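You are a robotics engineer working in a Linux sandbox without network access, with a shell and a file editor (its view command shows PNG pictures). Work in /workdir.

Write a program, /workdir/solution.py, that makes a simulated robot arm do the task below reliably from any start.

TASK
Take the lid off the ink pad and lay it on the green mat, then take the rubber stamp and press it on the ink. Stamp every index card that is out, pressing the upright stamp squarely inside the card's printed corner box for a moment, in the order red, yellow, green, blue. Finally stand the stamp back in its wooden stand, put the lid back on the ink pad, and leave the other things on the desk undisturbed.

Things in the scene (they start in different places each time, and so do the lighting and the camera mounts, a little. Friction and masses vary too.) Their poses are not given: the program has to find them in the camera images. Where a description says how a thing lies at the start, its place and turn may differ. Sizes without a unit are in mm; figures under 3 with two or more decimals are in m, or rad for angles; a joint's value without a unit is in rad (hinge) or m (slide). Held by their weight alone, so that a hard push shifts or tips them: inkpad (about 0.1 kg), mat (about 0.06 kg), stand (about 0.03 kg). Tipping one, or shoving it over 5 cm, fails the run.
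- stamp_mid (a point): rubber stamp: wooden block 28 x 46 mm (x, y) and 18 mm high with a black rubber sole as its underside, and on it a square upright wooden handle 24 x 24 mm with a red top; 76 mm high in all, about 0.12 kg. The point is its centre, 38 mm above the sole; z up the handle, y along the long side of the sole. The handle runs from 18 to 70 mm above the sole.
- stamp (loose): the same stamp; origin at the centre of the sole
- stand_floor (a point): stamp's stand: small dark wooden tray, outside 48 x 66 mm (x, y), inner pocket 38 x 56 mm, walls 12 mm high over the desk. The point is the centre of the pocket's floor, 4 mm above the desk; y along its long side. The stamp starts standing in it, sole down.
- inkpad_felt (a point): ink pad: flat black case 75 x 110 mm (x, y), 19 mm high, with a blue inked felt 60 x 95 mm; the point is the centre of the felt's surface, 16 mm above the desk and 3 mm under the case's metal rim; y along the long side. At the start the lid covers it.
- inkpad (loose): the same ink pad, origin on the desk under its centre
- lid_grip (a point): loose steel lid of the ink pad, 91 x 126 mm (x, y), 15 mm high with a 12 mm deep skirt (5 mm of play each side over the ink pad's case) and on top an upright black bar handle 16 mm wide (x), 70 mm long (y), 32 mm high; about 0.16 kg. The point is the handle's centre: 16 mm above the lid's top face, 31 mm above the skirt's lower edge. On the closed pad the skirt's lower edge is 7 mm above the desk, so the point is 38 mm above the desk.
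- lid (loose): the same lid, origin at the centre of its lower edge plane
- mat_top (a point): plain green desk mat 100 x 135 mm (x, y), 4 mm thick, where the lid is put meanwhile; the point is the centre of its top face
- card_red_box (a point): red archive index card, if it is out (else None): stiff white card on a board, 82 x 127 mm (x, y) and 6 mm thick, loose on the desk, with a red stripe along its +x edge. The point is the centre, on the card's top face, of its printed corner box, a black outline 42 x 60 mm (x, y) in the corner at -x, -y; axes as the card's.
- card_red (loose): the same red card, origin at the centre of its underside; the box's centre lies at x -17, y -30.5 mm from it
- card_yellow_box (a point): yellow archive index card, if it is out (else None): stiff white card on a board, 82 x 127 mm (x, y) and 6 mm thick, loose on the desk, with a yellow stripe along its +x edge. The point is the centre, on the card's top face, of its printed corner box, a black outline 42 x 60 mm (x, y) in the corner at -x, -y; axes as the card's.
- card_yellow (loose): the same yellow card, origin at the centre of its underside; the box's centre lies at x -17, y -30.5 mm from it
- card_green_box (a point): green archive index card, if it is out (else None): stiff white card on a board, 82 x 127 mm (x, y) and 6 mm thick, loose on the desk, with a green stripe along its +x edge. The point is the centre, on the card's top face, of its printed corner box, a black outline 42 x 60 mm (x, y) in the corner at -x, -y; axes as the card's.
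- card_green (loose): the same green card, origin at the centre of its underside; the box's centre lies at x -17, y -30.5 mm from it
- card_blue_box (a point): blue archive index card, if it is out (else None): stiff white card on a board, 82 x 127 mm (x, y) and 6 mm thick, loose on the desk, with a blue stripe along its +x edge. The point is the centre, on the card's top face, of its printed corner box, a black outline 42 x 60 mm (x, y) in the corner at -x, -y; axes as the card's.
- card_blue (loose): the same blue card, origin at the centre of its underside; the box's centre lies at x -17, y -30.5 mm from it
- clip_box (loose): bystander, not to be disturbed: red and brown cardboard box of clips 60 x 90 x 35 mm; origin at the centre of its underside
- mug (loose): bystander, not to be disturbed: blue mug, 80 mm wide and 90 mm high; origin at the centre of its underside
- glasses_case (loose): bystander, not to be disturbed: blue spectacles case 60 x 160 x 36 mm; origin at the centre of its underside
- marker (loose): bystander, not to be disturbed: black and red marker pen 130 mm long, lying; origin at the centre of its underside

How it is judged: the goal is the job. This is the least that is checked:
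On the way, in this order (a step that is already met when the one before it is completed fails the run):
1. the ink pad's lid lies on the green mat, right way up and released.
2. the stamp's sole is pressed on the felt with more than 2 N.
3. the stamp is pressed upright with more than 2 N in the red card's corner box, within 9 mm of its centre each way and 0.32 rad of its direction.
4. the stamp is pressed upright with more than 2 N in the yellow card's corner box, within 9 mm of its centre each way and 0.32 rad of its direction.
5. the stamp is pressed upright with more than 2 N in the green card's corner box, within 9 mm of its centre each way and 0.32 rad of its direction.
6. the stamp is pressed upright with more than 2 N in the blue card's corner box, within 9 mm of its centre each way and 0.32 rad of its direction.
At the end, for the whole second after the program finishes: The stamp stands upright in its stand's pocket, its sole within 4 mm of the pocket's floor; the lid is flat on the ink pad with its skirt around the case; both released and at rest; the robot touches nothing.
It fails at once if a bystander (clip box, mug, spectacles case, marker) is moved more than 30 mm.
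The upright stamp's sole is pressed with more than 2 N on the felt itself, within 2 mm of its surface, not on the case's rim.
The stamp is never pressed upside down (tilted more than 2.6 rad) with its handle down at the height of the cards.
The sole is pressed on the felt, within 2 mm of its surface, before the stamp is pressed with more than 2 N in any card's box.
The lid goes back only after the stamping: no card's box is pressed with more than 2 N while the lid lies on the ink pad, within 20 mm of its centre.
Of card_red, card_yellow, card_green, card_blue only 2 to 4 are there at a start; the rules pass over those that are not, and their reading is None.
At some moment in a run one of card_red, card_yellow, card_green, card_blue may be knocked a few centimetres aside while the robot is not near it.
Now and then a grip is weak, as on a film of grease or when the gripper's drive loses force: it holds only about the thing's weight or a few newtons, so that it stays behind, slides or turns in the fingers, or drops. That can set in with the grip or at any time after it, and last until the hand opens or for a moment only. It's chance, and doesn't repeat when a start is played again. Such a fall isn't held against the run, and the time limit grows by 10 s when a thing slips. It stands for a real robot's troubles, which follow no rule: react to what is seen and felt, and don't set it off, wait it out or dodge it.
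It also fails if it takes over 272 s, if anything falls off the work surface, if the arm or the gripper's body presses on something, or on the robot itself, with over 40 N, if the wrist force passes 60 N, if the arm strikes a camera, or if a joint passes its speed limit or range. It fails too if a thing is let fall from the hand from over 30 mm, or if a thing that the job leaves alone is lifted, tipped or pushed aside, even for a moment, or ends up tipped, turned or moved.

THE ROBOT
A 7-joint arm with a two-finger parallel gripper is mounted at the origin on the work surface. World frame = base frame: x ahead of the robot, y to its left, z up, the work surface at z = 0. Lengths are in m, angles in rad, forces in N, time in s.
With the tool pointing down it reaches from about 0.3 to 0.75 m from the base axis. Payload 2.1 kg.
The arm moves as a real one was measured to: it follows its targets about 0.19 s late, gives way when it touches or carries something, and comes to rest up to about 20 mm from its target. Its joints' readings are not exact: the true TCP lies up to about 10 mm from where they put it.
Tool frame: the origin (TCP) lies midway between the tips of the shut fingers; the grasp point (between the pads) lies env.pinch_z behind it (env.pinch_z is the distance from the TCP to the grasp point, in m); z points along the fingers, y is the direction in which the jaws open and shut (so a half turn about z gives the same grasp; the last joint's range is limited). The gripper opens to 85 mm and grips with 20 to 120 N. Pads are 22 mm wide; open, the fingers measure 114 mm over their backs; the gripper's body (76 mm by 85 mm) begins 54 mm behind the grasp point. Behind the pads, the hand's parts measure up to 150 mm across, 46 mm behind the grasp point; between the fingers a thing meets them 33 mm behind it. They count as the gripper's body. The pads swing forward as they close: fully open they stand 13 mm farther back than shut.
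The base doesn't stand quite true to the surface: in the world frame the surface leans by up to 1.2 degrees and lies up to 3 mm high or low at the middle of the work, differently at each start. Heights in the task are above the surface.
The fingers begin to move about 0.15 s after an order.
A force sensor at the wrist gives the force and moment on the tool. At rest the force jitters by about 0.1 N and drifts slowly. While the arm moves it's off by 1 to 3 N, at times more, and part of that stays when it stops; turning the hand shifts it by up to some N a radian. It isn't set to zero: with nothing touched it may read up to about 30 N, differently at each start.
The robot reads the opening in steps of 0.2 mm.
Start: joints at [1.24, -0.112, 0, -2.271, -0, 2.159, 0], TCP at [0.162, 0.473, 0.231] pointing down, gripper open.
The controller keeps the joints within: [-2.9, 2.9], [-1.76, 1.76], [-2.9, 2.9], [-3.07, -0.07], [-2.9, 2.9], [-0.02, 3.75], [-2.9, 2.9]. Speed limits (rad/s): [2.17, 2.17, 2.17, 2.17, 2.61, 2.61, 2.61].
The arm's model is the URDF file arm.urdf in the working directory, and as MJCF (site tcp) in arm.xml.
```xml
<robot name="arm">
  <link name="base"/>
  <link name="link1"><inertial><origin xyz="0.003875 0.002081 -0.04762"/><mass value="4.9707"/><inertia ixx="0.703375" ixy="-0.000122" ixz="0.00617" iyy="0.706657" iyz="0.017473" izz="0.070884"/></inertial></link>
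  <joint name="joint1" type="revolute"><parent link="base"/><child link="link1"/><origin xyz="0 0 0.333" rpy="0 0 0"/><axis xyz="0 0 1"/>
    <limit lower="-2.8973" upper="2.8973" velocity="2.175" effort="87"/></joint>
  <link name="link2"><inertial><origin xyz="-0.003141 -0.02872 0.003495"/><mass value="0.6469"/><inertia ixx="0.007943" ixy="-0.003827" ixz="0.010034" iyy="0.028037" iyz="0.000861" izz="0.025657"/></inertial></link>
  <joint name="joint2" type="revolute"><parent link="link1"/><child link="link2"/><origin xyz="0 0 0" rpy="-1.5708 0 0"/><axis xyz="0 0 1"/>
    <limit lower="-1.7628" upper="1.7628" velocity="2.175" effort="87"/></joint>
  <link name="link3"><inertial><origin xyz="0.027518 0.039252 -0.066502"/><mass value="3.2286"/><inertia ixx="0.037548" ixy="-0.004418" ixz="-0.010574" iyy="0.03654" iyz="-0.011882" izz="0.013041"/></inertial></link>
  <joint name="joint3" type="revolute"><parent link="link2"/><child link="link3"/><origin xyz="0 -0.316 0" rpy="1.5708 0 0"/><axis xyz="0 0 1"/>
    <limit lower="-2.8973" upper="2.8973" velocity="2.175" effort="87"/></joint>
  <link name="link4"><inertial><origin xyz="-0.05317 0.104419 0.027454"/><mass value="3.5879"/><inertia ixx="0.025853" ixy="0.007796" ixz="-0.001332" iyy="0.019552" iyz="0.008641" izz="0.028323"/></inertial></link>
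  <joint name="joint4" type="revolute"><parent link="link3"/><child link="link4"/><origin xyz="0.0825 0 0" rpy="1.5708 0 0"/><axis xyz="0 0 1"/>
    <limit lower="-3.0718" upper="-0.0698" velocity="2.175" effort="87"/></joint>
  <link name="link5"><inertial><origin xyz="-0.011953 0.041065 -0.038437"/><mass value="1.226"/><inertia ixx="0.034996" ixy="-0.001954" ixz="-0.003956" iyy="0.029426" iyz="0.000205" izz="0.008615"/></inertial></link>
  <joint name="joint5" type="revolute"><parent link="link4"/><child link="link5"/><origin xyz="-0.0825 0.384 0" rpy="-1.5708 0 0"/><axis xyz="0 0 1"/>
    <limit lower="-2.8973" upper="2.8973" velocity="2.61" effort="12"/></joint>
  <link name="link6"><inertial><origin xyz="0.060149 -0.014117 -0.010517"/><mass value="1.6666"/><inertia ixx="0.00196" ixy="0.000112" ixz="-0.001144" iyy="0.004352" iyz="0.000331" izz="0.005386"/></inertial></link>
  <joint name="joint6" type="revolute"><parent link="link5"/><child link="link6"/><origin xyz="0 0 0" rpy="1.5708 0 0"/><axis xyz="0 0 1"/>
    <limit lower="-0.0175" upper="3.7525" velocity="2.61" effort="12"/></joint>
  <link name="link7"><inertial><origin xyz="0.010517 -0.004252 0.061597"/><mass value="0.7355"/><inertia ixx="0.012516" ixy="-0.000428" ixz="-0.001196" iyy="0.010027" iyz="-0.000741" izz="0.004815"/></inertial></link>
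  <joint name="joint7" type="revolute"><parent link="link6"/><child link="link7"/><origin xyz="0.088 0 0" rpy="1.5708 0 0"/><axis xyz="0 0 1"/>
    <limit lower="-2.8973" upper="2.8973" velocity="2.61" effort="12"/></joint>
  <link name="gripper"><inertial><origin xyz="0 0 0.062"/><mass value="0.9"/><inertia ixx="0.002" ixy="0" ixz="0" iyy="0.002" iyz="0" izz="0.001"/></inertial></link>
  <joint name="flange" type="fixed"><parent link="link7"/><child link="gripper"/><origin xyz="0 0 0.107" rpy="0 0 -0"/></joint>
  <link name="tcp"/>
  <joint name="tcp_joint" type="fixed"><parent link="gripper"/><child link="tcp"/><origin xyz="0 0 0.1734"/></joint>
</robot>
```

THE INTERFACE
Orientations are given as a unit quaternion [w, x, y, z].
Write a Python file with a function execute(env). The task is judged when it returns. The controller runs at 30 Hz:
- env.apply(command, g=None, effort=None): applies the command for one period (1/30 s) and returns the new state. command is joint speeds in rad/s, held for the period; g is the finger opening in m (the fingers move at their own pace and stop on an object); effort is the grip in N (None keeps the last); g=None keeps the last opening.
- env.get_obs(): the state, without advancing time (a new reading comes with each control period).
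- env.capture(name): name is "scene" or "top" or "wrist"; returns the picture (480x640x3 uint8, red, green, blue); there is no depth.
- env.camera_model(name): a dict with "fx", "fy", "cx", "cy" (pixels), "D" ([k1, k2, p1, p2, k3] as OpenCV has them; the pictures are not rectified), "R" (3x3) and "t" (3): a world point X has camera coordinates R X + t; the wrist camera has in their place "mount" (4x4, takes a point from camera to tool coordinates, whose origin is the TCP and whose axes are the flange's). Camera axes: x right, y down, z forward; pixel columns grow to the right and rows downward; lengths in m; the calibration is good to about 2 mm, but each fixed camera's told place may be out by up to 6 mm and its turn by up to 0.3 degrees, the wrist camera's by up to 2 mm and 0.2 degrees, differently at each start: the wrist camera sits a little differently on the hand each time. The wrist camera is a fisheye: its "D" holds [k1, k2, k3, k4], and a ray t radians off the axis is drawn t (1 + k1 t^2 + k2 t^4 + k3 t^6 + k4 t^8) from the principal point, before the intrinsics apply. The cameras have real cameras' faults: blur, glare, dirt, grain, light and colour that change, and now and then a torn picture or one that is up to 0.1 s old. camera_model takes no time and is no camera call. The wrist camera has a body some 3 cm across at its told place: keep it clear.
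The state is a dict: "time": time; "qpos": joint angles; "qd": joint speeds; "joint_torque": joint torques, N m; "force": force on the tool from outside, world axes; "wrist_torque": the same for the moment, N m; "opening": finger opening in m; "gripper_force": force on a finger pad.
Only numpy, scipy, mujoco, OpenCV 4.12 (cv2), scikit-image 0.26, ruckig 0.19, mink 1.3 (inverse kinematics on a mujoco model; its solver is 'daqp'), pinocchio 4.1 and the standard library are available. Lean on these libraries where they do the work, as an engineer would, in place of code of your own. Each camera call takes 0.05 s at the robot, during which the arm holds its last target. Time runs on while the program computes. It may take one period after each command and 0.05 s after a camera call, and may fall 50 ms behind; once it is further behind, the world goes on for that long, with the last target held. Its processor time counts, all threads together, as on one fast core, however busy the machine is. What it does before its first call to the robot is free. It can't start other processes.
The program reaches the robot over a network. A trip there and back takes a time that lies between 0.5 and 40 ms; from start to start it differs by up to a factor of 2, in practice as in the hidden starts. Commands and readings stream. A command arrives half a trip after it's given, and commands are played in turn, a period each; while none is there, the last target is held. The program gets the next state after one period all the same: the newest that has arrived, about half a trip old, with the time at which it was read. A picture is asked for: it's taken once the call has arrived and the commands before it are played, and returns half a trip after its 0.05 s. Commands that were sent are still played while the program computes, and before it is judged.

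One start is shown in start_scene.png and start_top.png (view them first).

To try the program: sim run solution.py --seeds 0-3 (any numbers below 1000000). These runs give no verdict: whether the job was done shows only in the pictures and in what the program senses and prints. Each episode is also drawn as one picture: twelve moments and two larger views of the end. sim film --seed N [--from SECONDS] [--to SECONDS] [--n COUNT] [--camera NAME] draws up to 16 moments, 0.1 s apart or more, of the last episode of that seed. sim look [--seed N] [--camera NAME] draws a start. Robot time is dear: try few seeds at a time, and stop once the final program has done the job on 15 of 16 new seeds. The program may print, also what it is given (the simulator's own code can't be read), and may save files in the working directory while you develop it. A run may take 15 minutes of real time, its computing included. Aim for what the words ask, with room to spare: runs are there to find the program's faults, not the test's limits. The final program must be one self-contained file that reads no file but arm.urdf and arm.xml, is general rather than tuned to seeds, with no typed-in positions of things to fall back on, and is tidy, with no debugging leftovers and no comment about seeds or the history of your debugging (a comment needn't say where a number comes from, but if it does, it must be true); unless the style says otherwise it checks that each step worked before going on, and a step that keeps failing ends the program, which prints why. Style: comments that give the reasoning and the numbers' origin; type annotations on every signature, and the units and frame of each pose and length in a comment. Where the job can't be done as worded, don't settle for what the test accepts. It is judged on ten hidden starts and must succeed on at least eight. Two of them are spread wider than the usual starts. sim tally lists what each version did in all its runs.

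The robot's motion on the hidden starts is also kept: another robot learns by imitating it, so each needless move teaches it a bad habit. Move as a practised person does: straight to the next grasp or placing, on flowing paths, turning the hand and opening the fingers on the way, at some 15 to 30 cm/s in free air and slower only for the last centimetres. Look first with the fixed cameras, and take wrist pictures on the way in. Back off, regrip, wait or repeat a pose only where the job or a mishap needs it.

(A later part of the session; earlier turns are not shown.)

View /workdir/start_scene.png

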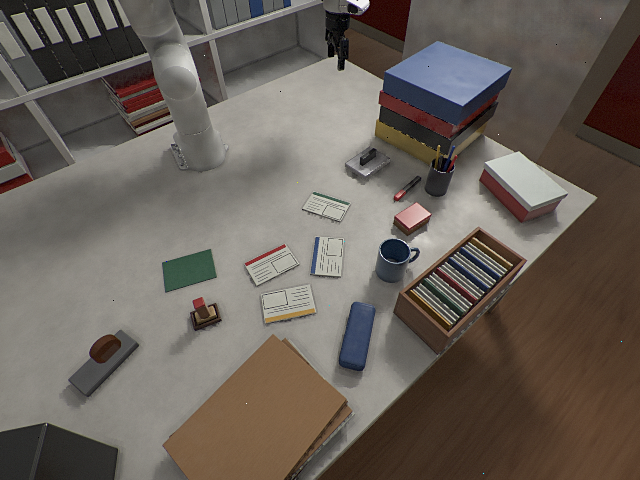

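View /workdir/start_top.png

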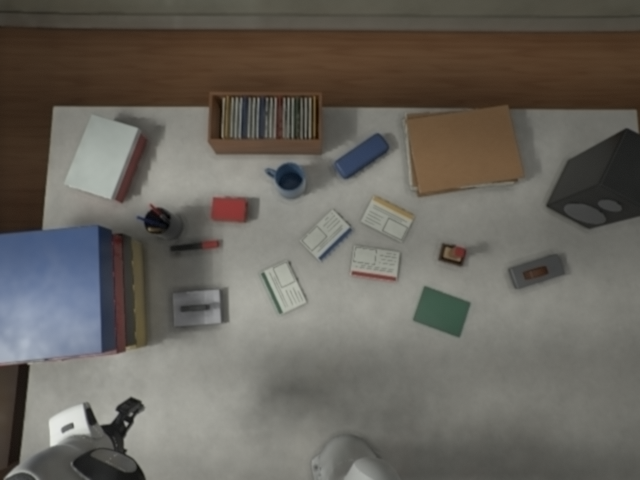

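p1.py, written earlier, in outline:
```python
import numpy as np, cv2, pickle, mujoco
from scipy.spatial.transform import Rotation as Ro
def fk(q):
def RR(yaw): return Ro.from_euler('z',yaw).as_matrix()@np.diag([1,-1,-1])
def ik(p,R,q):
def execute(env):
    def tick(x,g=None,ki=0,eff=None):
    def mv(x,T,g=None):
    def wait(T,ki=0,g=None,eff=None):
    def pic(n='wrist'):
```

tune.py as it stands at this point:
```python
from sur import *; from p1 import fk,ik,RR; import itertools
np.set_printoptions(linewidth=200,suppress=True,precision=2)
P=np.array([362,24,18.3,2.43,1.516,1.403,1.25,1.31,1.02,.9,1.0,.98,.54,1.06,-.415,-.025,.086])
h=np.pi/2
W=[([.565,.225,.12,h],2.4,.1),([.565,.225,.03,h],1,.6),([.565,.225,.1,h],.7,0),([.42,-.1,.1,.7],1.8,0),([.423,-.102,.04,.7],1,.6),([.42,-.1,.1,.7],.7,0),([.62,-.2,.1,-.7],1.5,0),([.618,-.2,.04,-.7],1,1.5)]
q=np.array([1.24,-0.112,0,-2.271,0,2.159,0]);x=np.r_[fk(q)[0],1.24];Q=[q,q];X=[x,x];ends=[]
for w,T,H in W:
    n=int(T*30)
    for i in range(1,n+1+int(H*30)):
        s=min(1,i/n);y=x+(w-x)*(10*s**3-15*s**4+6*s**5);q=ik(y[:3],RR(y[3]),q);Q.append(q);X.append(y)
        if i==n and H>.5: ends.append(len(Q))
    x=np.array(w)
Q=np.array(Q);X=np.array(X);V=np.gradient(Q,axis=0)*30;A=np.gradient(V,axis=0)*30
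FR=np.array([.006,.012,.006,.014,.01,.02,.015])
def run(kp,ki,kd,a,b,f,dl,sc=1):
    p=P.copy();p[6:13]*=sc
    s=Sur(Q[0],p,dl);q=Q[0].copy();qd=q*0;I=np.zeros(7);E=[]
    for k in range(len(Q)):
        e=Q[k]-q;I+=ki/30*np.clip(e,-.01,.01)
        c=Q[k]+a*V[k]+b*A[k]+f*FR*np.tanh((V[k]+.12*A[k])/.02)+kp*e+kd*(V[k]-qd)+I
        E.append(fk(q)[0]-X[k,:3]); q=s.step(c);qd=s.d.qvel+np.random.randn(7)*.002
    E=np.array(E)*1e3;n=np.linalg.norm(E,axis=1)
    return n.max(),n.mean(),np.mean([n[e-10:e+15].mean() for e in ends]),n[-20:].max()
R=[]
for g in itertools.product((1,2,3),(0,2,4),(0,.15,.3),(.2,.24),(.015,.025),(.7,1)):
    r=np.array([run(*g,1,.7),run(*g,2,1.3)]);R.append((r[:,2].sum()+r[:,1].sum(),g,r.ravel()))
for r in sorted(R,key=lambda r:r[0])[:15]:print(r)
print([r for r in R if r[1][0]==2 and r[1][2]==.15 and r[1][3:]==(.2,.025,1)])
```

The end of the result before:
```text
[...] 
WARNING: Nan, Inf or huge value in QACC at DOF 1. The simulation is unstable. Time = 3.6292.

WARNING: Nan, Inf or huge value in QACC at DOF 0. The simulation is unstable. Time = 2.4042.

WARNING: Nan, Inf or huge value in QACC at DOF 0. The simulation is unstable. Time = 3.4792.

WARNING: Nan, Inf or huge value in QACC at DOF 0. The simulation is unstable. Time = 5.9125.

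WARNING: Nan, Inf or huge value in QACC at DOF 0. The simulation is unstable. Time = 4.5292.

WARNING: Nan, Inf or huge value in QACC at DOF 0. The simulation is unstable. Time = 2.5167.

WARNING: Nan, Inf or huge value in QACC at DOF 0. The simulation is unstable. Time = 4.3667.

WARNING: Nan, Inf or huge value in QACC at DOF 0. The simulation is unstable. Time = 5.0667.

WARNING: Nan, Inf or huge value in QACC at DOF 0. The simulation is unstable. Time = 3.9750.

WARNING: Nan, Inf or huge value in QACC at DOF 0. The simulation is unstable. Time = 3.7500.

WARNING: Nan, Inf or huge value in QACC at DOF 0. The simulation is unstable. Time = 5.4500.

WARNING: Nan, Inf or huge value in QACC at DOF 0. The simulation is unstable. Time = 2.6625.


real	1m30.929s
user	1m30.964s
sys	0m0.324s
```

```bash
cd /workdir; rm -f MUJOCO_LOG.TXT; sed -i 's/def run(kp,ki,kd,a,b,f,dl,sc=1):/def run(kp,ki,kd,a,b,f,D,dl,sc=1):/; s/e=Q\[k\]-q;I+=ki\/30\*np.clip(e,-.01,.01)/j=max(0,k-D);e=Q[j]-q;I+=ki\/30*np.clip(e,-.004,.004)/; s/kd\*(V\[k\]-qd)/kd*(V[j]-qd)/; s/X\[k,:3\])/X[j,:3])/; s/itertools.product(.*/itertools.product((.7,1.2),(0,3),(.1,.2),(.13,.16,.19),(.01,.018),(.85,),(2,3)):/; $d' tune.py; python tune.py 2>&1 | grep -v WARN | grep . | cut -c13- | head -14
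```

```bash
cd /workdir; python - <<'E'
from p1 import *
L,P,C=pickle.load(open('p1.pkl','rb'))
w=C['wrist'];K=np.array([[w['fx'],0,w['cx']],[0,w['fy'],w['cy']],[0,0,1]])
def rect(i,c,yaw,z,W=.08,H=.08,r=.0003):
    p,R=fk(P[i][1]['qpos']);T=np.eye(4);T[:3,:3]=R;T[:3,3]=p;T=np.linalg.inv(T@w['mount'])
    u,v=np.meshgrid(np.arange(-W,W,r),np.arange(H,-H,-r));cs,sn=np.cos(yaw),np.sin(yaw)
    X=np.stack([c[0]+cs*u-sn*v,c[1]+sn*u+cs*v,u*0+z],-1)@T[:3,:3].T+T[:3,3]
    uv=cv2.fisheye.projectPoints(X.reshape(1,-1,3),np.zeros(3),np.zeros(3),K,w['D'])[0].reshape(u.shape+(2,)).astype('f')
    return cv2.remap(P[i][2],uv,None,cv2.INTER_CUBIC)
def crop(i,x,y,s): return cv2.resize(P[i][2][y-s:y+s,x-s:x+s],(534,534),interpolation=cv2.INTER_CUBIC)
a=np.hstack([rect(3,(.412,-.078),2.55,.007),rect(1,(.50,.125),-.93,.007),rect(7,(.69,-.11),-1.1,.007)])
b=np.hstack([crop(2,325,245,90),crop(6,320,260,50),crop(8,470,255,50)])
cv2.imwrite('pics/a.png',np.vstack([a,b])[...,::-1])
E
```

View /workdir/pics/a.png

```text
11.169876886307746), (1.2, 0, 0.1, 0.13, 0.01, 0.85, 3), array([ 8.52,  3.16,  1.48,  0.53, 14.96,  4.36,  2.17,  1.4 ]))
11.248449839806405), (1.2, 0, 0.1, 0.16, 0.018, 0.85, 2), array([ 9.46,  3.25,  1.27,  0.42, 14.76,  4.5 ,  2.22,  1.19]))
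11.796964059102162), (1.2, 0, 0.1, 0.13, 0.018, 0.85, 3), array([ 9.85,  3.47,  1.54,  0.6 , 12.22,  4.32,  2.46,  1.33]))
11.930778981222172), (1.2, 0, 0.1, 0.16, 0.018, 0.85, 3), array([12.9 ,  4.13,  1.58,  0.62, 12.89,  4.03,  2.18,  0.95]))
11.935416158634533), (1.2, 0, 0.1, 0.19, 0.018, 0.85, 2), array([12.19,  3.98,  1.6 ,  0.34, 17.71,  4.27,  2.09,  0.64]))
11.963860314359309), (1.2, 0, 0.1, 0.16, 0.01, 0.85, 2), array([11.25,  3.29,  1.74,  0.68, 18.31,  4.74,  2.19,  1.09]))
11.979086549099279), (1.2, 3, 0.1, 0.13, 0.01, 0.85, 3), array([ 8.67,  3.22,  2.25,  1.73, 14.65,  4.46,  2.05,  2.06]))
12.056572480509958), (1.2, 3, 0.1, 0.16, 0.01, 0.85, 2), array([12.69,  3.19,  1.83,  1.07, 17.81,  4.9 ,  2.14,  2.28]))
12.119945763848955), (1.2, 0, 0.1, 0.16, 0.01, 0.85, 3), array([11.27,  3.91,  1.83,  0.52, 16.05,  4.11,  2.27,  1.39]))
12.151333121862164), (1.2, 0, 0.1, 0.13, 0.01, 0.85, 2), array([10.25,  3.11,  1.37,  0.5 , 18.23,  5.47,  2.19,  1.31]))
12.18302802277287), (1.2, 0, 0.1, 0.13, 0.018, 0.85, 2), array([ 8.9 ,  3.2 ,  1.32,  0.55, 15.85,  5.24,  2.42,  0.89]))
12.320219128698074), (1.2, 3, 0.1, 0.16, 0.018, 0.85, 2), array([10.19,  3.43,  2.18,  1.35, 17.12,  4.58,  2.12,  1.62]))
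12.547919037114816), (1.2, 3, 0.1, 0.13, 0.01, 0.85, 2), array([ 9.96,  3.13,  1.62,  1.29, 19.63,  5.52,  2.28,  2.21]))
12.680278695734405), (0.7, 0, 0.2, 0.16, 0.018, 0.85, 2), array([10.41,  3.64,  1.82,  1.23, 13.42,  4.73,  2.5 ,  1.38]))
```

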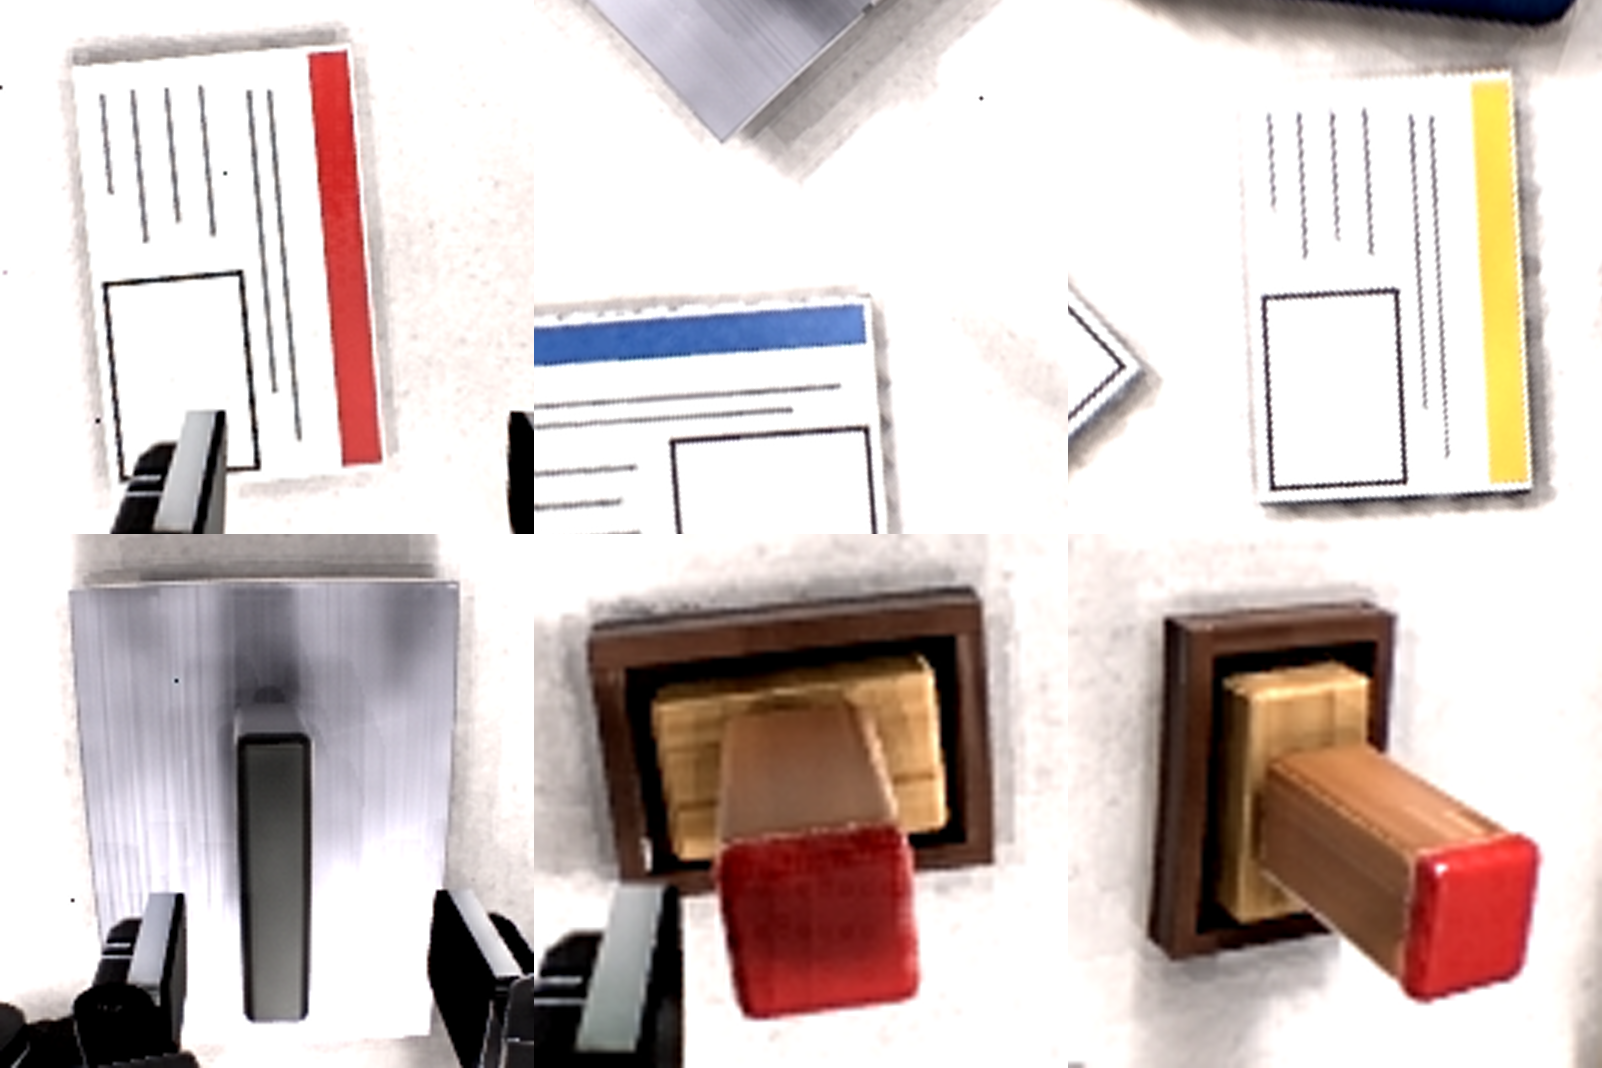

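```bash
mkdir -p /workdir/src; cd /workdir; cat > src/a_head.py <<'E'
"""Ink a rubber stamp, stamp the index cards that are out, and tidy up again.

The fixed cameras find the things to about a centimetre. The joint readings are no better than
that, so each grasp and placing is corrected on the way in, by fitting an edge model of the
thing to wrist pictures. Heights are settled by touch.

Conventions: lengths in m, angles in rad, forces in N, time in s. A pose is a 4x4 matrix that
takes the thing's own coordinates to the world (base) frame, unless its comment names another
frame. The shape tables alone are in mm, as the task gives them.
"""
from __future__ import annotations

from collections import deque
from dataclasses import dataclass, field
from itertools import combinations, product
from typing import Any, Callable, Iterable, Sequence

import cv2
import mink
import mujoco
import numpy as np
import ruckig
from scipy.spatial.transform import Rotation

Array = np.ndarray
MM = 1e-3
UP = np.array([0.0, 0.0, 1.0])
cv2.setNumThreads(1)  # Processor time counts over all threads, so more of them gain nothing.


class JobFailed(Exception):
    """A step kept failing; the message says which and why."""


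# ------------------------------------------------------------------------------------ geometry

def pose_at(xyz: Sequence[float] = (0, 0, 0), yaw: float = 0.0) -> Array:
    """Pose at xyz (m), turned by yaw (rad) about z, in the frame xyz is given in."""
    c, s = np.cos(yaw), np.sin(yaw)
    return np.array([[c, -s, 0, xyz[0]], [s, c, 0, xyz[1]], [0, 0, 1, xyz[2]], [0, 0, 0, 1.0]])


def turn(axis: str, angle: float) -> Array:
    """Pose that only turns, by angle (rad) about its own axis 'x', 'y' or 'z'."""
    pose = np.eye(4)
    pose[:3, :3] = Rotation.from_euler(axis, angle).as_matrix()
    return pose


def transform(pose: Array, points: Array) -> Array:
    """Points (..., 3; m) taken from the pose's own frame to its parent frame."""
    return points @ pose[:3, :3].T + pose[:3, 3]


def nudged(pose: Array, step: Array) -> Array:
    """Pose shifted by step[:3] (m) and turned about its origin by step[3:] (rad), parent axes."""
    out = pose.copy()
    out[:3, :3] = cv2.Rodrigues(np.asarray(step[3:], float))[0] @ pose[:3, :3]
    out[:3, 3] += step[:3]
    return out


def difference(pose: Array, base: Array) -> Array:
    """The step (m, rad) for which nudged(base, step) is pose."""
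    return np.r_[pose[:3, 3] - base[:3, 3],
                 Rotation.from_matrix(pose[:3, :3] @ base[:3, :3].T).as_rotvec()]


def yaw_of(pose: Array) -> float:
    """Heading (rad) of the pose's x axis about the parent's z."""
    return float(np.arctan2(pose[1, 0], pose[0, 0]))


def tilt_of(pose: Array) -> float:
    """Angle (rad) between the pose's z axis and the parent's."""
    return float(np.arccos(np.clip(pose[2, 2], -1, 1)))


def norm(vector: Array) -> float:
    """Length of a vector, in its own unit."""
    return float(np.linalg.norm(vector))


def unit(vectors: Array) -> Array:
    """Vectors (..., n) scaled to length 1."""
    return vectors / (np.linalg.norm(vectors, axis=-1, keepdims=True) + 1e-12)


E
cat > src/b_vision.py <<'E'
# -------------------------------------------------------------------------------------- shapes

# How a part differs from whatever lies around it, as weights on (red, green, blue). The colour
# weights sum to zero, so that shadows give no response. Steel may be lighter or darker.
DARK = (-0.33, -0.33, -0.33)
EITHER = (0.0, 0.0, 0.0)
WOOD = (1.0, 0.0, -1.0)
CAP = (0.6, -1.6, 1.0)  # Tells the stamp's red top from its orange wood as well as from grey.
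COLOURS = {"red": (1.0, -0.5, -0.5), "yellow": (0.6, 0.6, -1.2),
           "green": (-1.6, 1.8, -0.2), "blue": (-1.0, -0.1, 1.1)}  # In the order of stamping.


@dataclass
class Part:
    """A box of one material; its limits are in mm in the thing's frame."""
    x: tuple[float, float]
    y: tuple[float, float]
    z: tuple[float, float]
    contrast: tuple[float, float, float] = EITHER
    rounding: float = 0.0  # Radius of its edges, mm.


class Shape:
    """A thing as boxes and printed lines, with sample points (m, own frame) along their edges."""

    def __init__(self, parts: Sequence[Part], lines: Sequence[Sequence[float]] = (),
                 spacing: float = 4.0) -> None:
        """Each line is (x0, y0, x1, y1, z); lines and spacing are in mm in the thing's frame."""
        self.low = np.array([[p.x[0], p.y[0], p.z[0]] for p in parts]) * MM
        self.high = np.array([[p.x[1], p.y[1], p.z[1]] for p in parts]) * MM
        self.contrasts = np.array([p.contrast for p in parts] + [DARK], np.float32)
        self.roundings = np.array([p.rounding for p in parts] + [0.0]) * MM
        eye, edges = np.eye(3), []
        for index, part in enumerate(parts):
            limits = np.array([part.x, part.y, part.z], float)
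            for (a, b), side_a, side_b in product(combinations(range(3), 2), (0, 1), (0, 1)):
                ends = limits.T.copy()
                ends[:, a], ends[:, b] = limits[a, side_a], limits[b, side_b]
                edges.append((ends, eye[a] * (2 * side_a - 1), eye[b] * (2 * side_b - 1), index))
        for x0, y0, x1, y1, z in lines:
            edges.append((np.array([[x0, y0, z], [x1, y1, z]], float), UP, UP, -1))
        rows = []
        for (start, end), face_a, face_b, index in edges:
            length = norm(end - start)
            if length < 7:  # Too short to tell from its corners.
                continue
            count = int(np.clip(length / spacing, 4, 14))
            along = (end - start) / length
            for s in np.linspace(2.5, length - 2.5, count):
                rows.append(np.r_[(start + s * along) * MM, along, face_a, face_b, index])
        table = np.array(rows)
        self.points, self.tangents, self.face_a, self.face_b = np.split(table[:, :12], 4, axis=1)
        self.part = table[:, 12].astype(int)  # -1 marks a printed line.


def crossings(low: Array, high: Array, eye: Array, points: Array) -> Array:
    """Where the ray from eye through each point first meets each box, as a share of the way to
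    the point (points x boxes; inf for a miss). All are in m in one frame."""
    inverse = 1 / (points - eye + 1e-12)[:, None]
    a, b = (low - eye) * inverse, (high - eye) * inverse
    enter, leave = np.minimum(a, b).max(2), np.maximum(a, b).min(2)
    return np.where((enter < leave) & (leave > 0), enter, np.inf)


# Sizes are the task's. The cards' stripe and ruled lines and the rounding of edges were measured
# in wrist pictures.
CARD_LINES = [(-37.3, -59.8, -37.3, -1.2, 6), (3.3, -59.8, 3.3, -1.2, 6),
              (-37.3, -59.8, 3.3, -59.8, 6), (-37.3, -1.2, 3.3, -1.2, 6),
              (-33.5, 25, -33.5, 53, 6), (-24.5, 10, -24.5, 53, 6), (-14.5, 15, -14.5, 53, 6),
              (-4.5, 10, -4.5, 53, 6), (9.3, -37, 9.3, 51, 6), (15.3, -51, 15.3, 51, 6)]
CARDS = {name: Shape([Part((28, 40), (-61.5, 61.5), (5.9, 6), colour)], CARD_LINES, 5)
         for name, colour in COLOURS.items()}
MAT = Shape([Part((-50, 50), (-67.5, 67.5), (0, 4), COLOURS["green"])])
LID = Shape([Part((-45.5, 45.5), (-63, 63), (0, 15)), Part((-8, 8), (-35, 35), (15, 47), DARK, 2)])
PAD = Shape([Part((-37.5, 37.5), (-55, 55), (0, 19), DARK, 2)])
STAMP = Shape([Part((-14, 14), (-23, 23), (3, 18), WOOD, 2), Part((-12, 12), (-12, 12), (18, 70), WOOD, 2),
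               Part((-12, 12), (-12, 12), (70, 76), CAP, 2)], spacing=3)
STAND = Shape([Part((-24, 24), (-33, 33), (0, 12), DARK, 1)], spacing=3)


# ------------------------------------------------------------------------------------ pictures

@dataclass
class View:
    """A picture and the camera that took it."""
    image: Array  # float32, red, green, blue
    model: dict[str, Any]  # As env.camera_model gives it.
    pose: Array  # The camera's, in the world frame.
    # Boxes that block the view: (pose in the world frame, low and high corners in m).
    screens: list[tuple[Array, Array, Array]] = field(default_factory=list)

    def project(self, points: Array) -> Array:
        """Pixels (..., 2) of points (..., 3; m, world frame)."""
        # Written out because OpenCV's own functions also fill in Jacobians, which is far slower.
        x, y, z = np.moveaxis((points - self.pose[:3, 3]) @ self.pose[:3, :3], -1, 0)
        k = self.model["D"]
        if "mount" in self.model:
            radius = np.hypot(x, y) + 1e-12
            angle = np.arctan2(radius, z)
            a2 = angle * angle
            scale = angle * (1 + a2 * (k[0] + a2 * (k[1] + a2 * (k[2] + a2 * k[3])))) / radius
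            u, v = x * scale, y * scale
        else:
            x, y = x / z, y / z
            r2 = np.minimum(x * x + y * y, 2.0)  # The polynomial folds back outside the picture.
            scale = 1 + r2 * (k[0] + r2 * (k[1] + r2 * k[4]))
            u = x * scale + 2 * k[2] * x * y + k[3] * (r2 + 2 * x * x)
            v = y * scale + 2 * k[3] * x * y + k[2] * (r2 + 2 * y * y)
        m = self.model
        return np.stack([m["fx"] * u + m["cx"], m["fy"] * v + m["cy"]], -1).astype(np.float32)

    def sample(self, pixels: Array) -> Array:
        """Colours (rows, columns, 3) at pixels (rows, columns, 2)."""
        return cv2.remap(self.image, pixels.astype(np.float32), None, cv2.INTER_LINEAR,
                         borderMode=cv2.BORDER_REPLICATE)


@dataclass
class Outline:
    """The edge samples of a shape that a view should show."""
    points: Array  # m, the thing's frame
    tangents: Array  # Along the edge, the thing's frame.
    outward: Array  # Away from the part, the thing's frame.
    contrast: Array  # Colour weights.
    is_line: Array


def outline(shape: Shape, pose: Array, view: View) -> Outline:
    """The visible edges of a shape at pose (world frame)."""
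    eye = transform(np.linalg.inv(pose), view.pose[:3, 3])
    sight = unit(eye - shape.points)
    facing_a, facing_b = (sight * shape.face_a).sum(1), (sight * shape.face_b).sum(1)
    contrast, is_line = shape.contrasts[shape.part], shape.part < 0
    # A part's silhouette always shows. Between two of its faces only steel shows an edge.
    keep = (facing_a * facing_b < 0) | ((facing_a > 0) & (is_line | ~contrast.any(1)))
    outward = unit(np.cross(shape.tangents, sight))
    corner = shape.face_a + shape.face_b
    outward *= np.where((outward * corner).sum(1) < 0, -1, 1)[:, None]
    points = shape.points + shape.roundings[shape.part, None] * (outward - corner)
    keep = np.flatnonzero(keep)
    # Just outside the edge, no other part may be in front, nor a part of the same colour behind.
    hits = crossings(shape.low, shape.high, eye, points[keep] + 1.5 * MM * outward[keep])
    alike = (shape.contrasts[None, :-1] == contrast[keep, None]).all(2) & contrast[keep].any(1)[:, None]
    hidden = (hits < 0.985) | (alike & np.isfinite(hits))
    keep = keep[~hidden.any(1) | is_line[keep]]
    world = transform(pose, points[keep])
    pixels = view.project(world)
    clear = (np.abs(pixels - (320, 240)) < (312, 232)).all(1)
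    if "mount" in view.model:  # The fisheye's rim is black.
        clear &= np.linalg.norm(pixels - (320, 240), axis=1) < 310
    for screen, low, high in view.screens:
        back = np.linalg.inv(screen)
        clear &= crossings(low, high, transform(back, view.pose[:3, 3]), transform(back, world)).min(1) > 1
    keep = keep[clear]
    return Outline(points[keep], shape.tangents[keep], outward[keep], contrast[keep], is_line[keep])


def edge_profiles(edges: Outline, pose: Array, view: View, reach: int) -> tuple[Array, Array]:
    """Look across each edge sample, reach pixels to either side, with the thing at pose (world).

    Returns how strongly the expected edge shows at each offset, as a share of the brightness
    there, and the pixels by which the sample moves across its edge per unit of a nudge."""
    world = transform(pose, edges.points)
    pixels = view.project(world[:, None] + np.vstack([np.zeros(3), np.eye(3) * MM]))
    slope = (pixels[:, 1:] - pixels[:, :1]) / MM
    along = unit(np.einsum("nk,nkp->np", edges.tangents @ pose[:3, :3].T, slope))
    across = along[:, ::-1] * (1, -1)
    gain = np.einsum("nkp,np->nk", slope, across)
    sign = np.where((gain * (edges.outward @ pose[:3, :3].T)).sum(1) < 0, -1, 1)[:, None]
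    across, gain = across * sign, gain * sign
    line = pixels[:, :1] + np.arange(-reach - 2, reach + 3)[None, :, None] * across[:, None]
    colour = sum(view.sample(line + s * along[:, None]) for s in (-1.2, 0, 1.2)) / 3
    grey = colour.mean(2)
    step = colour[:, 1:-3] - colour[:, 3:-1]
    response = np.einsum("ntc,nc->nt", step, edges.contrast)
    steel = ~edges.contrast.any(1)
    response[steel] = np.abs(step[steel]).mean(2)
    dip = np.minimum(grey[:, :-4], grey[:, 4:]) - grey[:, 2:-2]
    response[edges.is_line] = 1.5 * dip[edges.is_line]  # Thin lines are fainter than steps.
    brightness = cv2.dilate(grey, np.ones((1, 9), np.uint8))[:, 2:-2] + 10
    return response / brightness, np.hstack([gain, np.cross(world - pose[:3, 3], gain)])


@dataclass
class Fit:
    """Where a picture shows a thing."""
    pose: Array  # World frame.
    support: float  # Share of the edges found, for the worse of the thing's two main directions.
    covariance: Array  # Of a nudge (m, rad; world axes).


FAINT = 0.05  # An edge weaker than this share of the brightness is lost in the grain.
SCATTER = np.random.default_rng(0).normal(size=(1200, 6)).astype(np.float32)


def search_nudge(response: Array, jacobian: Array, spread: Array) -> Array:
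    """The nudge (m, rad), within about two spreads, that lays the most samples on edges."""
    reach = response.shape[1] // 2
    merit = np.clip(response, 0, None)
    merit = (merit / (merit + 2 * FAINT)).astype(np.float32)
    rows = np.arange(len(merit)) * merit.shape[1]
    centres = np.zeros((1, 6))
    # Each round scatters guesses more tightly about the best ones of the last, on sharper edges.
    for share, blur, count in ((1.0, 2.0, 1200), (0.3, 1.2, 600), (0.1, 0.7, 300)):
        guesses = centres[np.arange(count) % len(centres)] + SCATTER[:count] * spread * share
        guesses[:len(centres)] = centres
        cells = np.clip(guesses @ jacobian.T + reach + 0.5, 0, 2 * reach).astype(np.intp)
        smooth = cv2.GaussianBlur(merit, (9, 1), blur)
        score = smooth.ravel()[cells + rows].mean(1) - 0.002 * ((guesses / spread) ** 2).sum(1)
        centres = guesses[np.argsort(-score)[:8]]
    return centres[0]


def fit_shape(shape: Shape, guess: Array, view: View, spread: Array) -> Fit:
    """Fit a shape to a view, from a guessed pose (world frame) that is off by about spread
    (m, rad; world axes)."""
    pose, missed = guess, Fit(guess, 0.0, np.diag(spread ** 2))
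    for share in (1.0, 0.35):
        edges = outline(shape, pose, view)
        if len(edges.points) < 20:
            return missed
        pixels_per_m = view.model["fx"] / norm(pose[:3, 3] - view.pose[:3, 3])
        reach = int(np.clip(3 * share * (spread[:3].max() + 0.04 * spread[3:].max()) * pixels_per_m, 5, 50))
        pose = nudged(pose, search_nudge(*edge_profiles(edges, pose, view, reach), spread * share))
    edges = outline(shape, pose, view)
    if len(edges.points) < 20:
        return missed
    # Robust Gauss-Newton on the distance from each sample to its edge's peak.
    rows, prior = np.arange(len(edges.points)), np.diag(spread ** -2.0)
    for tolerance in (2.0, 1.2, 1.0):
        response, jacobian = edge_profiles(edges, pose, view, 4)
        peak = (response[:, 1:-1] * np.exp(-0.5 * (np.arange(-3, 4) / 3.0) ** 2)).argmax(1) + 1
        before, top, after = (response[rows, peak + s] for s in (-1, 0, 1))
        offset = peak - 4 + np.clip(0.5 * (after - before) / np.maximum(2 * top - before - after, 1e-6), -1, 1)
        # Neighbouring samples err alike, so each counts as if it were good to only 2 pixels.
        weight = np.clip(top / (2 * FAINT), 0, 1) ** 2 / (1 + (offset / tolerance) ** 2) ** 2 / 2.0 ** 2
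        covariance = np.linalg.inv(jacobian.T @ (weight[:, None] * jacobian) + prior)
        pose = nudged(pose, covariance @ (jacobian.T @ (weight * offset) - prior @ difference(pose, guess)))
    # A thing slid along its length still fits its long edges, so the two directions count apart.
    found = np.clip(top / FAINT - 0.5, 0, 1) * (np.abs(offset) < 1.5)
    crosswise = np.abs(edges.tangents[:, 0]) > 0.5
    support = min(found[group].sum() / max(group.sum(), 8) for group in (crosswise, ~crosswise))
    return Fit(pose, float(support), covariance)


# ------------------------------------------------------------------- finding things on the desk

class Grid:
    """A square-celled map of part of the desk; rows run along world x and columns along y."""

    def __init__(self, low: Sequence[float], high: Sequence[float], cell: float) -> None:
        """low and high are its corners (x, y) in the world frame; all in m."""
        self.cell, self.low = cell, np.array(low)
        axes = [np.arange(a, b, cell) for a, b in zip(low, high)]
        self.xy = np.stack(np.meshgrid(*axes, indexing="ij"), -1).astype(np.float32)
        radius = np.linalg.norm(self.xy, axis=2)
        self.in_reach = (radius > 0.26) & (radius < 0.80)  # The arm's 0.3 to 0.75, with margin.

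    def pixels(self, view: View, height: float) -> Array:
        """Where each cell, at a height (m, world frame), lies in a view."""
        rows, columns = self.xy.shape[:2]
        return view.project(np.dstack([self.xy, np.full((rows, columns), height, np.float32)]))


def against_desk(view: View) -> Array:
    """The picture divided by the bare desk's colour, so that the desk reads (1, 1, 1) throughout."""
    small = cv2.resize(view.image, None, fx=0.125, fy=0.125, interpolation=cv2.INTER_AREA) + 4
    grey = small.mean(2)
    bare = (grey > np.median(grey)) & (np.ptp(small, axis=2) < 0.3 * grey)
    tint = np.median(small[bare] / grey[bare, None], axis=0).astype(np.float32) if bare.any() else 1.0
    # Closing fills in things up to some 100 pixels across and leaves the lighting.
    light = cv2.blur(cv2.morphologyEx(grey, cv2.MORPH_CLOSE, np.ones((13, 13), np.uint8)), (3, 3))
    light = cv2.resize(light, view.image.shape[1::-1])
    return (cv2.GaussianBlur(view.image, (0, 0), 0.7) + 4) / tint / light[..., None]


def cue_image(relative: Array, contrast: Sequence[float]) -> Array:
    """How much (0 to 1) each colour of against_desk's picture looks like a part of that contrast."""
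    grey = relative @ np.full(3, 1 / 3, np.float32)
    if contrast == DARK:
        return np.clip(1.3 * (1 - grey), 0, 1)
    weights = np.float32(contrast)
    off_hue = np.float32(np.cross(unit(weights), unit(np.ones(3))))
    return np.clip(3 * (relative @ weights - 0.7 * np.abs(relative @ off_hue)) / (grey + 0.3), 0, 1)


@dataclass
class Patch:
    """A rectangle, centred on the place sought, that stands out from its border."""
    contrast: tuple[float, float, float]
    size: tuple[float, float]  # mm, along the thing's x and y
    height: float  # mm above the desk
    border: float = 9.0  # mm


def patch_kernel(patch: Patch, yaw: float, cell: float) -> Array:
    """Filter for a grid of that cell (m): the patch's mean, at yaw (rad), less its border's."""
    half = np.array(patch.size) / 2
    count = int((norm(half) + patch.border) * MM / cell) + 1
    x, y = np.mgrid[-count:count + 1, -count:count + 1] * cell / MM
    c, s = np.cos(yaw), np.sin(yaw)
    outside = np.maximum(np.abs(c * x + s * y) - half[0], np.abs(c * y - s * x) - half[1])
    inner = np.clip(0.5 - outside * MM / cell, 0, 1)
    ring = (outside > 2.5) & (outside < patch.border + 2.5)
    return (inner / inner.sum() - ring / ring.sum()).astype(np.float32)


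class Survey:
    """Pictures laid flat on a grid, in which things are sought by their coloured patches."""

    def __init__(self, views: Sequence[View], grid: Grid) -> None:
        self.views, self.grid = views, grid
        self.relative = [against_desk(view) for view in views]
        self.layers: dict[float, list[Array]] = {}

    def layer(self, height: float) -> list[Array]:
        """Each view's colours on the grid, for things at a height (m) above the desk."""
        if height not in self.layers:
            self.layers[height] = [
                cv2.remap(image, self.grid.pixels(view, height), None, cv2.INTER_LINEAR, borderValue=(1, 1, 1))
                for view, image in zip(self.views, self.relative)]
        return self.layers[height]

    def candidates(self, patches: Sequence[Patch], count: int, turns: int = 18) -> list[tuple[float, Array]]:
        """The likeliest places for the patches: (score, pose on the desk in the world frame)."""
        cues = []
        for patch in patches:
            cues.append(np.mean([cue_image(layer, patch.contrast) for layer in self.layer(patch.height * MM)], 0))
        yaws = np.arange(turns) * np.pi / turns
        scores = np.array([sum(cv2.filter2D(cue, -1, patch_kernel(patch, yaw, self.grid.cell))
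                               for cue, patch in zip(cues, patches)) for yaw in yaws])
        best, found = scores.max(0) * self.grid.in_reach / len(patches), []
        for _ in range(count):
            cell = np.unravel_index(best.argmax(), best.shape)
            xy = self.grid.xy[cell]
            found.append((float(best[cell]), pose_at((*xy, 0), yaws[scores[:, cell[0], cell[1]].argmax()])))
            cv2.circle(best, (int(cell[1]), int(cell[0])), int(0.04 / self.grid.cell), 0, -1)
        return found

    def best_fit(self, shape: Shape, guesses: Iterable[Array], spread: Array) -> Fit:
        """The guessed pose (world frame) that fits best, averaged over the views that show it."""
        best = Fit(np.eye(4), 0.0, np.eye(6))
        for guess in guesses:
            fits = [fit_shape(shape, guess, view, spread) for view in self.views]
            supports = np.array([fit.support for fit in fits])
            support = float(supports.max() + supports.mean()) / 2
            if support > best.support:
                steps = [difference(fit.pose, guess) for fit in fits]
                pose = nudged(guess, np.average(steps, axis=0, weights=supports ** 4))
                best = Fit(pose, support, np.diag(spread ** 2))
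            if best.support > 0.85:
                break
        return best

    def find(self, shape: Shape, patches: Sequence[Patch], placings: Sequence[Array], count: int) -> Fit:
        """Find a thing; placings are the poses it may have in the frame of its patches."""
        found = self.candidates(patches, count)
        floor = max(0.4 * found[0][0], 0.08)
        return self.best_fit(shape, [place @ placing for score, place in found if score > floor
                                     for placing in placings], ON_DESK)


ON_DESK = np.array([0.006, 0.006, 0.002, 0.005, 0.005, 0.06])  # Spread of a candidate (m, rad).
DESK = Grid((0.15, -0.66), (0.86, 0.66), 0.004)


def find_card(survey: Survey, colour: str) -> Fit:
    """A card is sought by its stripe, which lies 34 mm to one side or the other of its centre."""
    placings = [turn("z", yaw) @ pose_at((-0.034, 0, 0)) for yaw in (0, np.pi)]
    return survey.find(CARDS[colour], [Patch(COLOURS[colour], (12, 123), 6, 14)], placings, 3)


def find_mat(survey: Survey) -> Fit:
    """The mat is the one large green patch."""
    return survey.find(MAT, [Patch(COLOURS["green"], (100, 135), 4)], [np.eye(4)], 2)


def find_lid(survey: Survey, height: float) -> Fit:
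    """The lid, with its lower edge a height (m) above the desk, is sought by its black handle."""
    return survey.find(LID, [Patch(DARK, (16, 70), 40 + height / MM, 16), Patch(DARK, (91, 126), 15 + height / MM)],
                       [pose_at((0, 0, height))], 8)


def find_stand(survey: Survey) -> Fit:
    """The stand, with the stamp in it, is a small dark patch under a red one."""
    return survey.find(STAND, [Patch(DARK, (48, 66), 10), Patch(COLOURS["red"], (24, 24), 78)], [np.eye(4)], 3)


E
cat > tv.py <<'E'
import sys,pickle,time,glob
exec(open('src/a_head.py').read()+open('src/b_vision.py').read())
np.set_printoptions(linewidth=200,suppress=True,precision=3)
def fv(d,n,i=0):
    m=d[n+'_m'];T=np.eye(4);T[:3,:3]=m['R'];T[:3,3]=m['t'];return View(np.float32(d[n][i]),m,np.linalg.inv(T))
def draw(im,view,shape,pose,col=(255,0,255),s=1):
    e=outline(shape,pose,view)
    for p in view.project(transform(pose,e.points)): cv2.circle(im,tuple(int(round((v+.5)*s-.5)) for v in p),1 if s>2 else 0,col,-1)
if __name__=='__main__':
  out=[]
  for s in range(int(sys.argv[1]),int(sys.argv[2])):
    d=pickle.load(open(f'd0/{s}.pkl','rb'));t=time.process_time()
    S=Survey([fv(d,'top'),fv(d,'scene')],DESK)
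    F={c:(CARDS[c],find_card(S,c)) for c in COLOURS};F['mat']=(MAT,find_mat(S));F['lid']=(LID,find_lid(S,.007));F['stand']=(STAND,find_stand(S))
    print(s,'%.2fs'%(time.process_time()-t),' '.join('%s %.2f'%(k,f.support) for k,(_,f) in F.items()))
    im=d['top'][0].copy()
    for k,(sh,f) in F.items():
        if f.support>.3: draw(im,S.views[0],sh,f.pose)
    out.append(im[130:380,80:560])
  while len(out)%4: out.append(out[0]*0)
  cv2.imwrite('pics/a.png',np.vstack([np.hstack(out[i:i+4]) for i in range(0,len(out),4)])[...,::-1])
E
OMP_NUM_THREADS=1 python tv.py 0 12
```

View /workdir/pics/a.png

```text
0 1.55s red 0.25 yellow 0.62 green 0.25 blue 0.60 mat 0.69 lid 0.48 stand 0.99
1 1.52s red 0.64 yellow 0.78 green 0.12 blue 0.17 mat 0.77 lid 0.85 stand 0.47
2 1.46s red 0.79 yellow 0.63 green 0.59 blue 0.19 mat 0.67 lid 0.79 stand 0.99
3 1.32s red 0.23 yellow 0.62 green 0.58 blue 0.21 mat 0.80 lid 0.87 stand 0.99
4 1.48s red 0.53 yellow 0.84 green 0.60 blue 0.71 mat 0.89 lid 0.77 stand 0.97
5 1.54s red 0.65 yellow 0.73 green 0.25 blue 0.65 mat 0.83 lid 0.46 stand 0.85
6 1.49s red 0.71 yellow 0.70 green 0.70 blue 0.69 mat 0.89 lid 0.88 stand 0.92
7 1.46s red 0.57 yellow 0.17 green 0.13 blue 0.65 mat 0.83 lid 0.92 stand 0.97
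8 1.42s red 0.69 yellow 0.22 green 0.69 blue 0.78 mat 0.86 lid 0.90 stand 0.94
9 1.58s red 0.19 yellow 0.69 green 0.60 blue 0.70 mat 0.93 lid 0.75 stand 0.97
10 1.45s red 0.59 yellow 0.63 green 0.61 blue 0.62 mat 0.89 lid 0.92 stand 1.00
11 1.45s red 0.60 yellow 0.69 green 0.67 blue 0.72 mat 0.75 lid 0.88 stand 0.78
```

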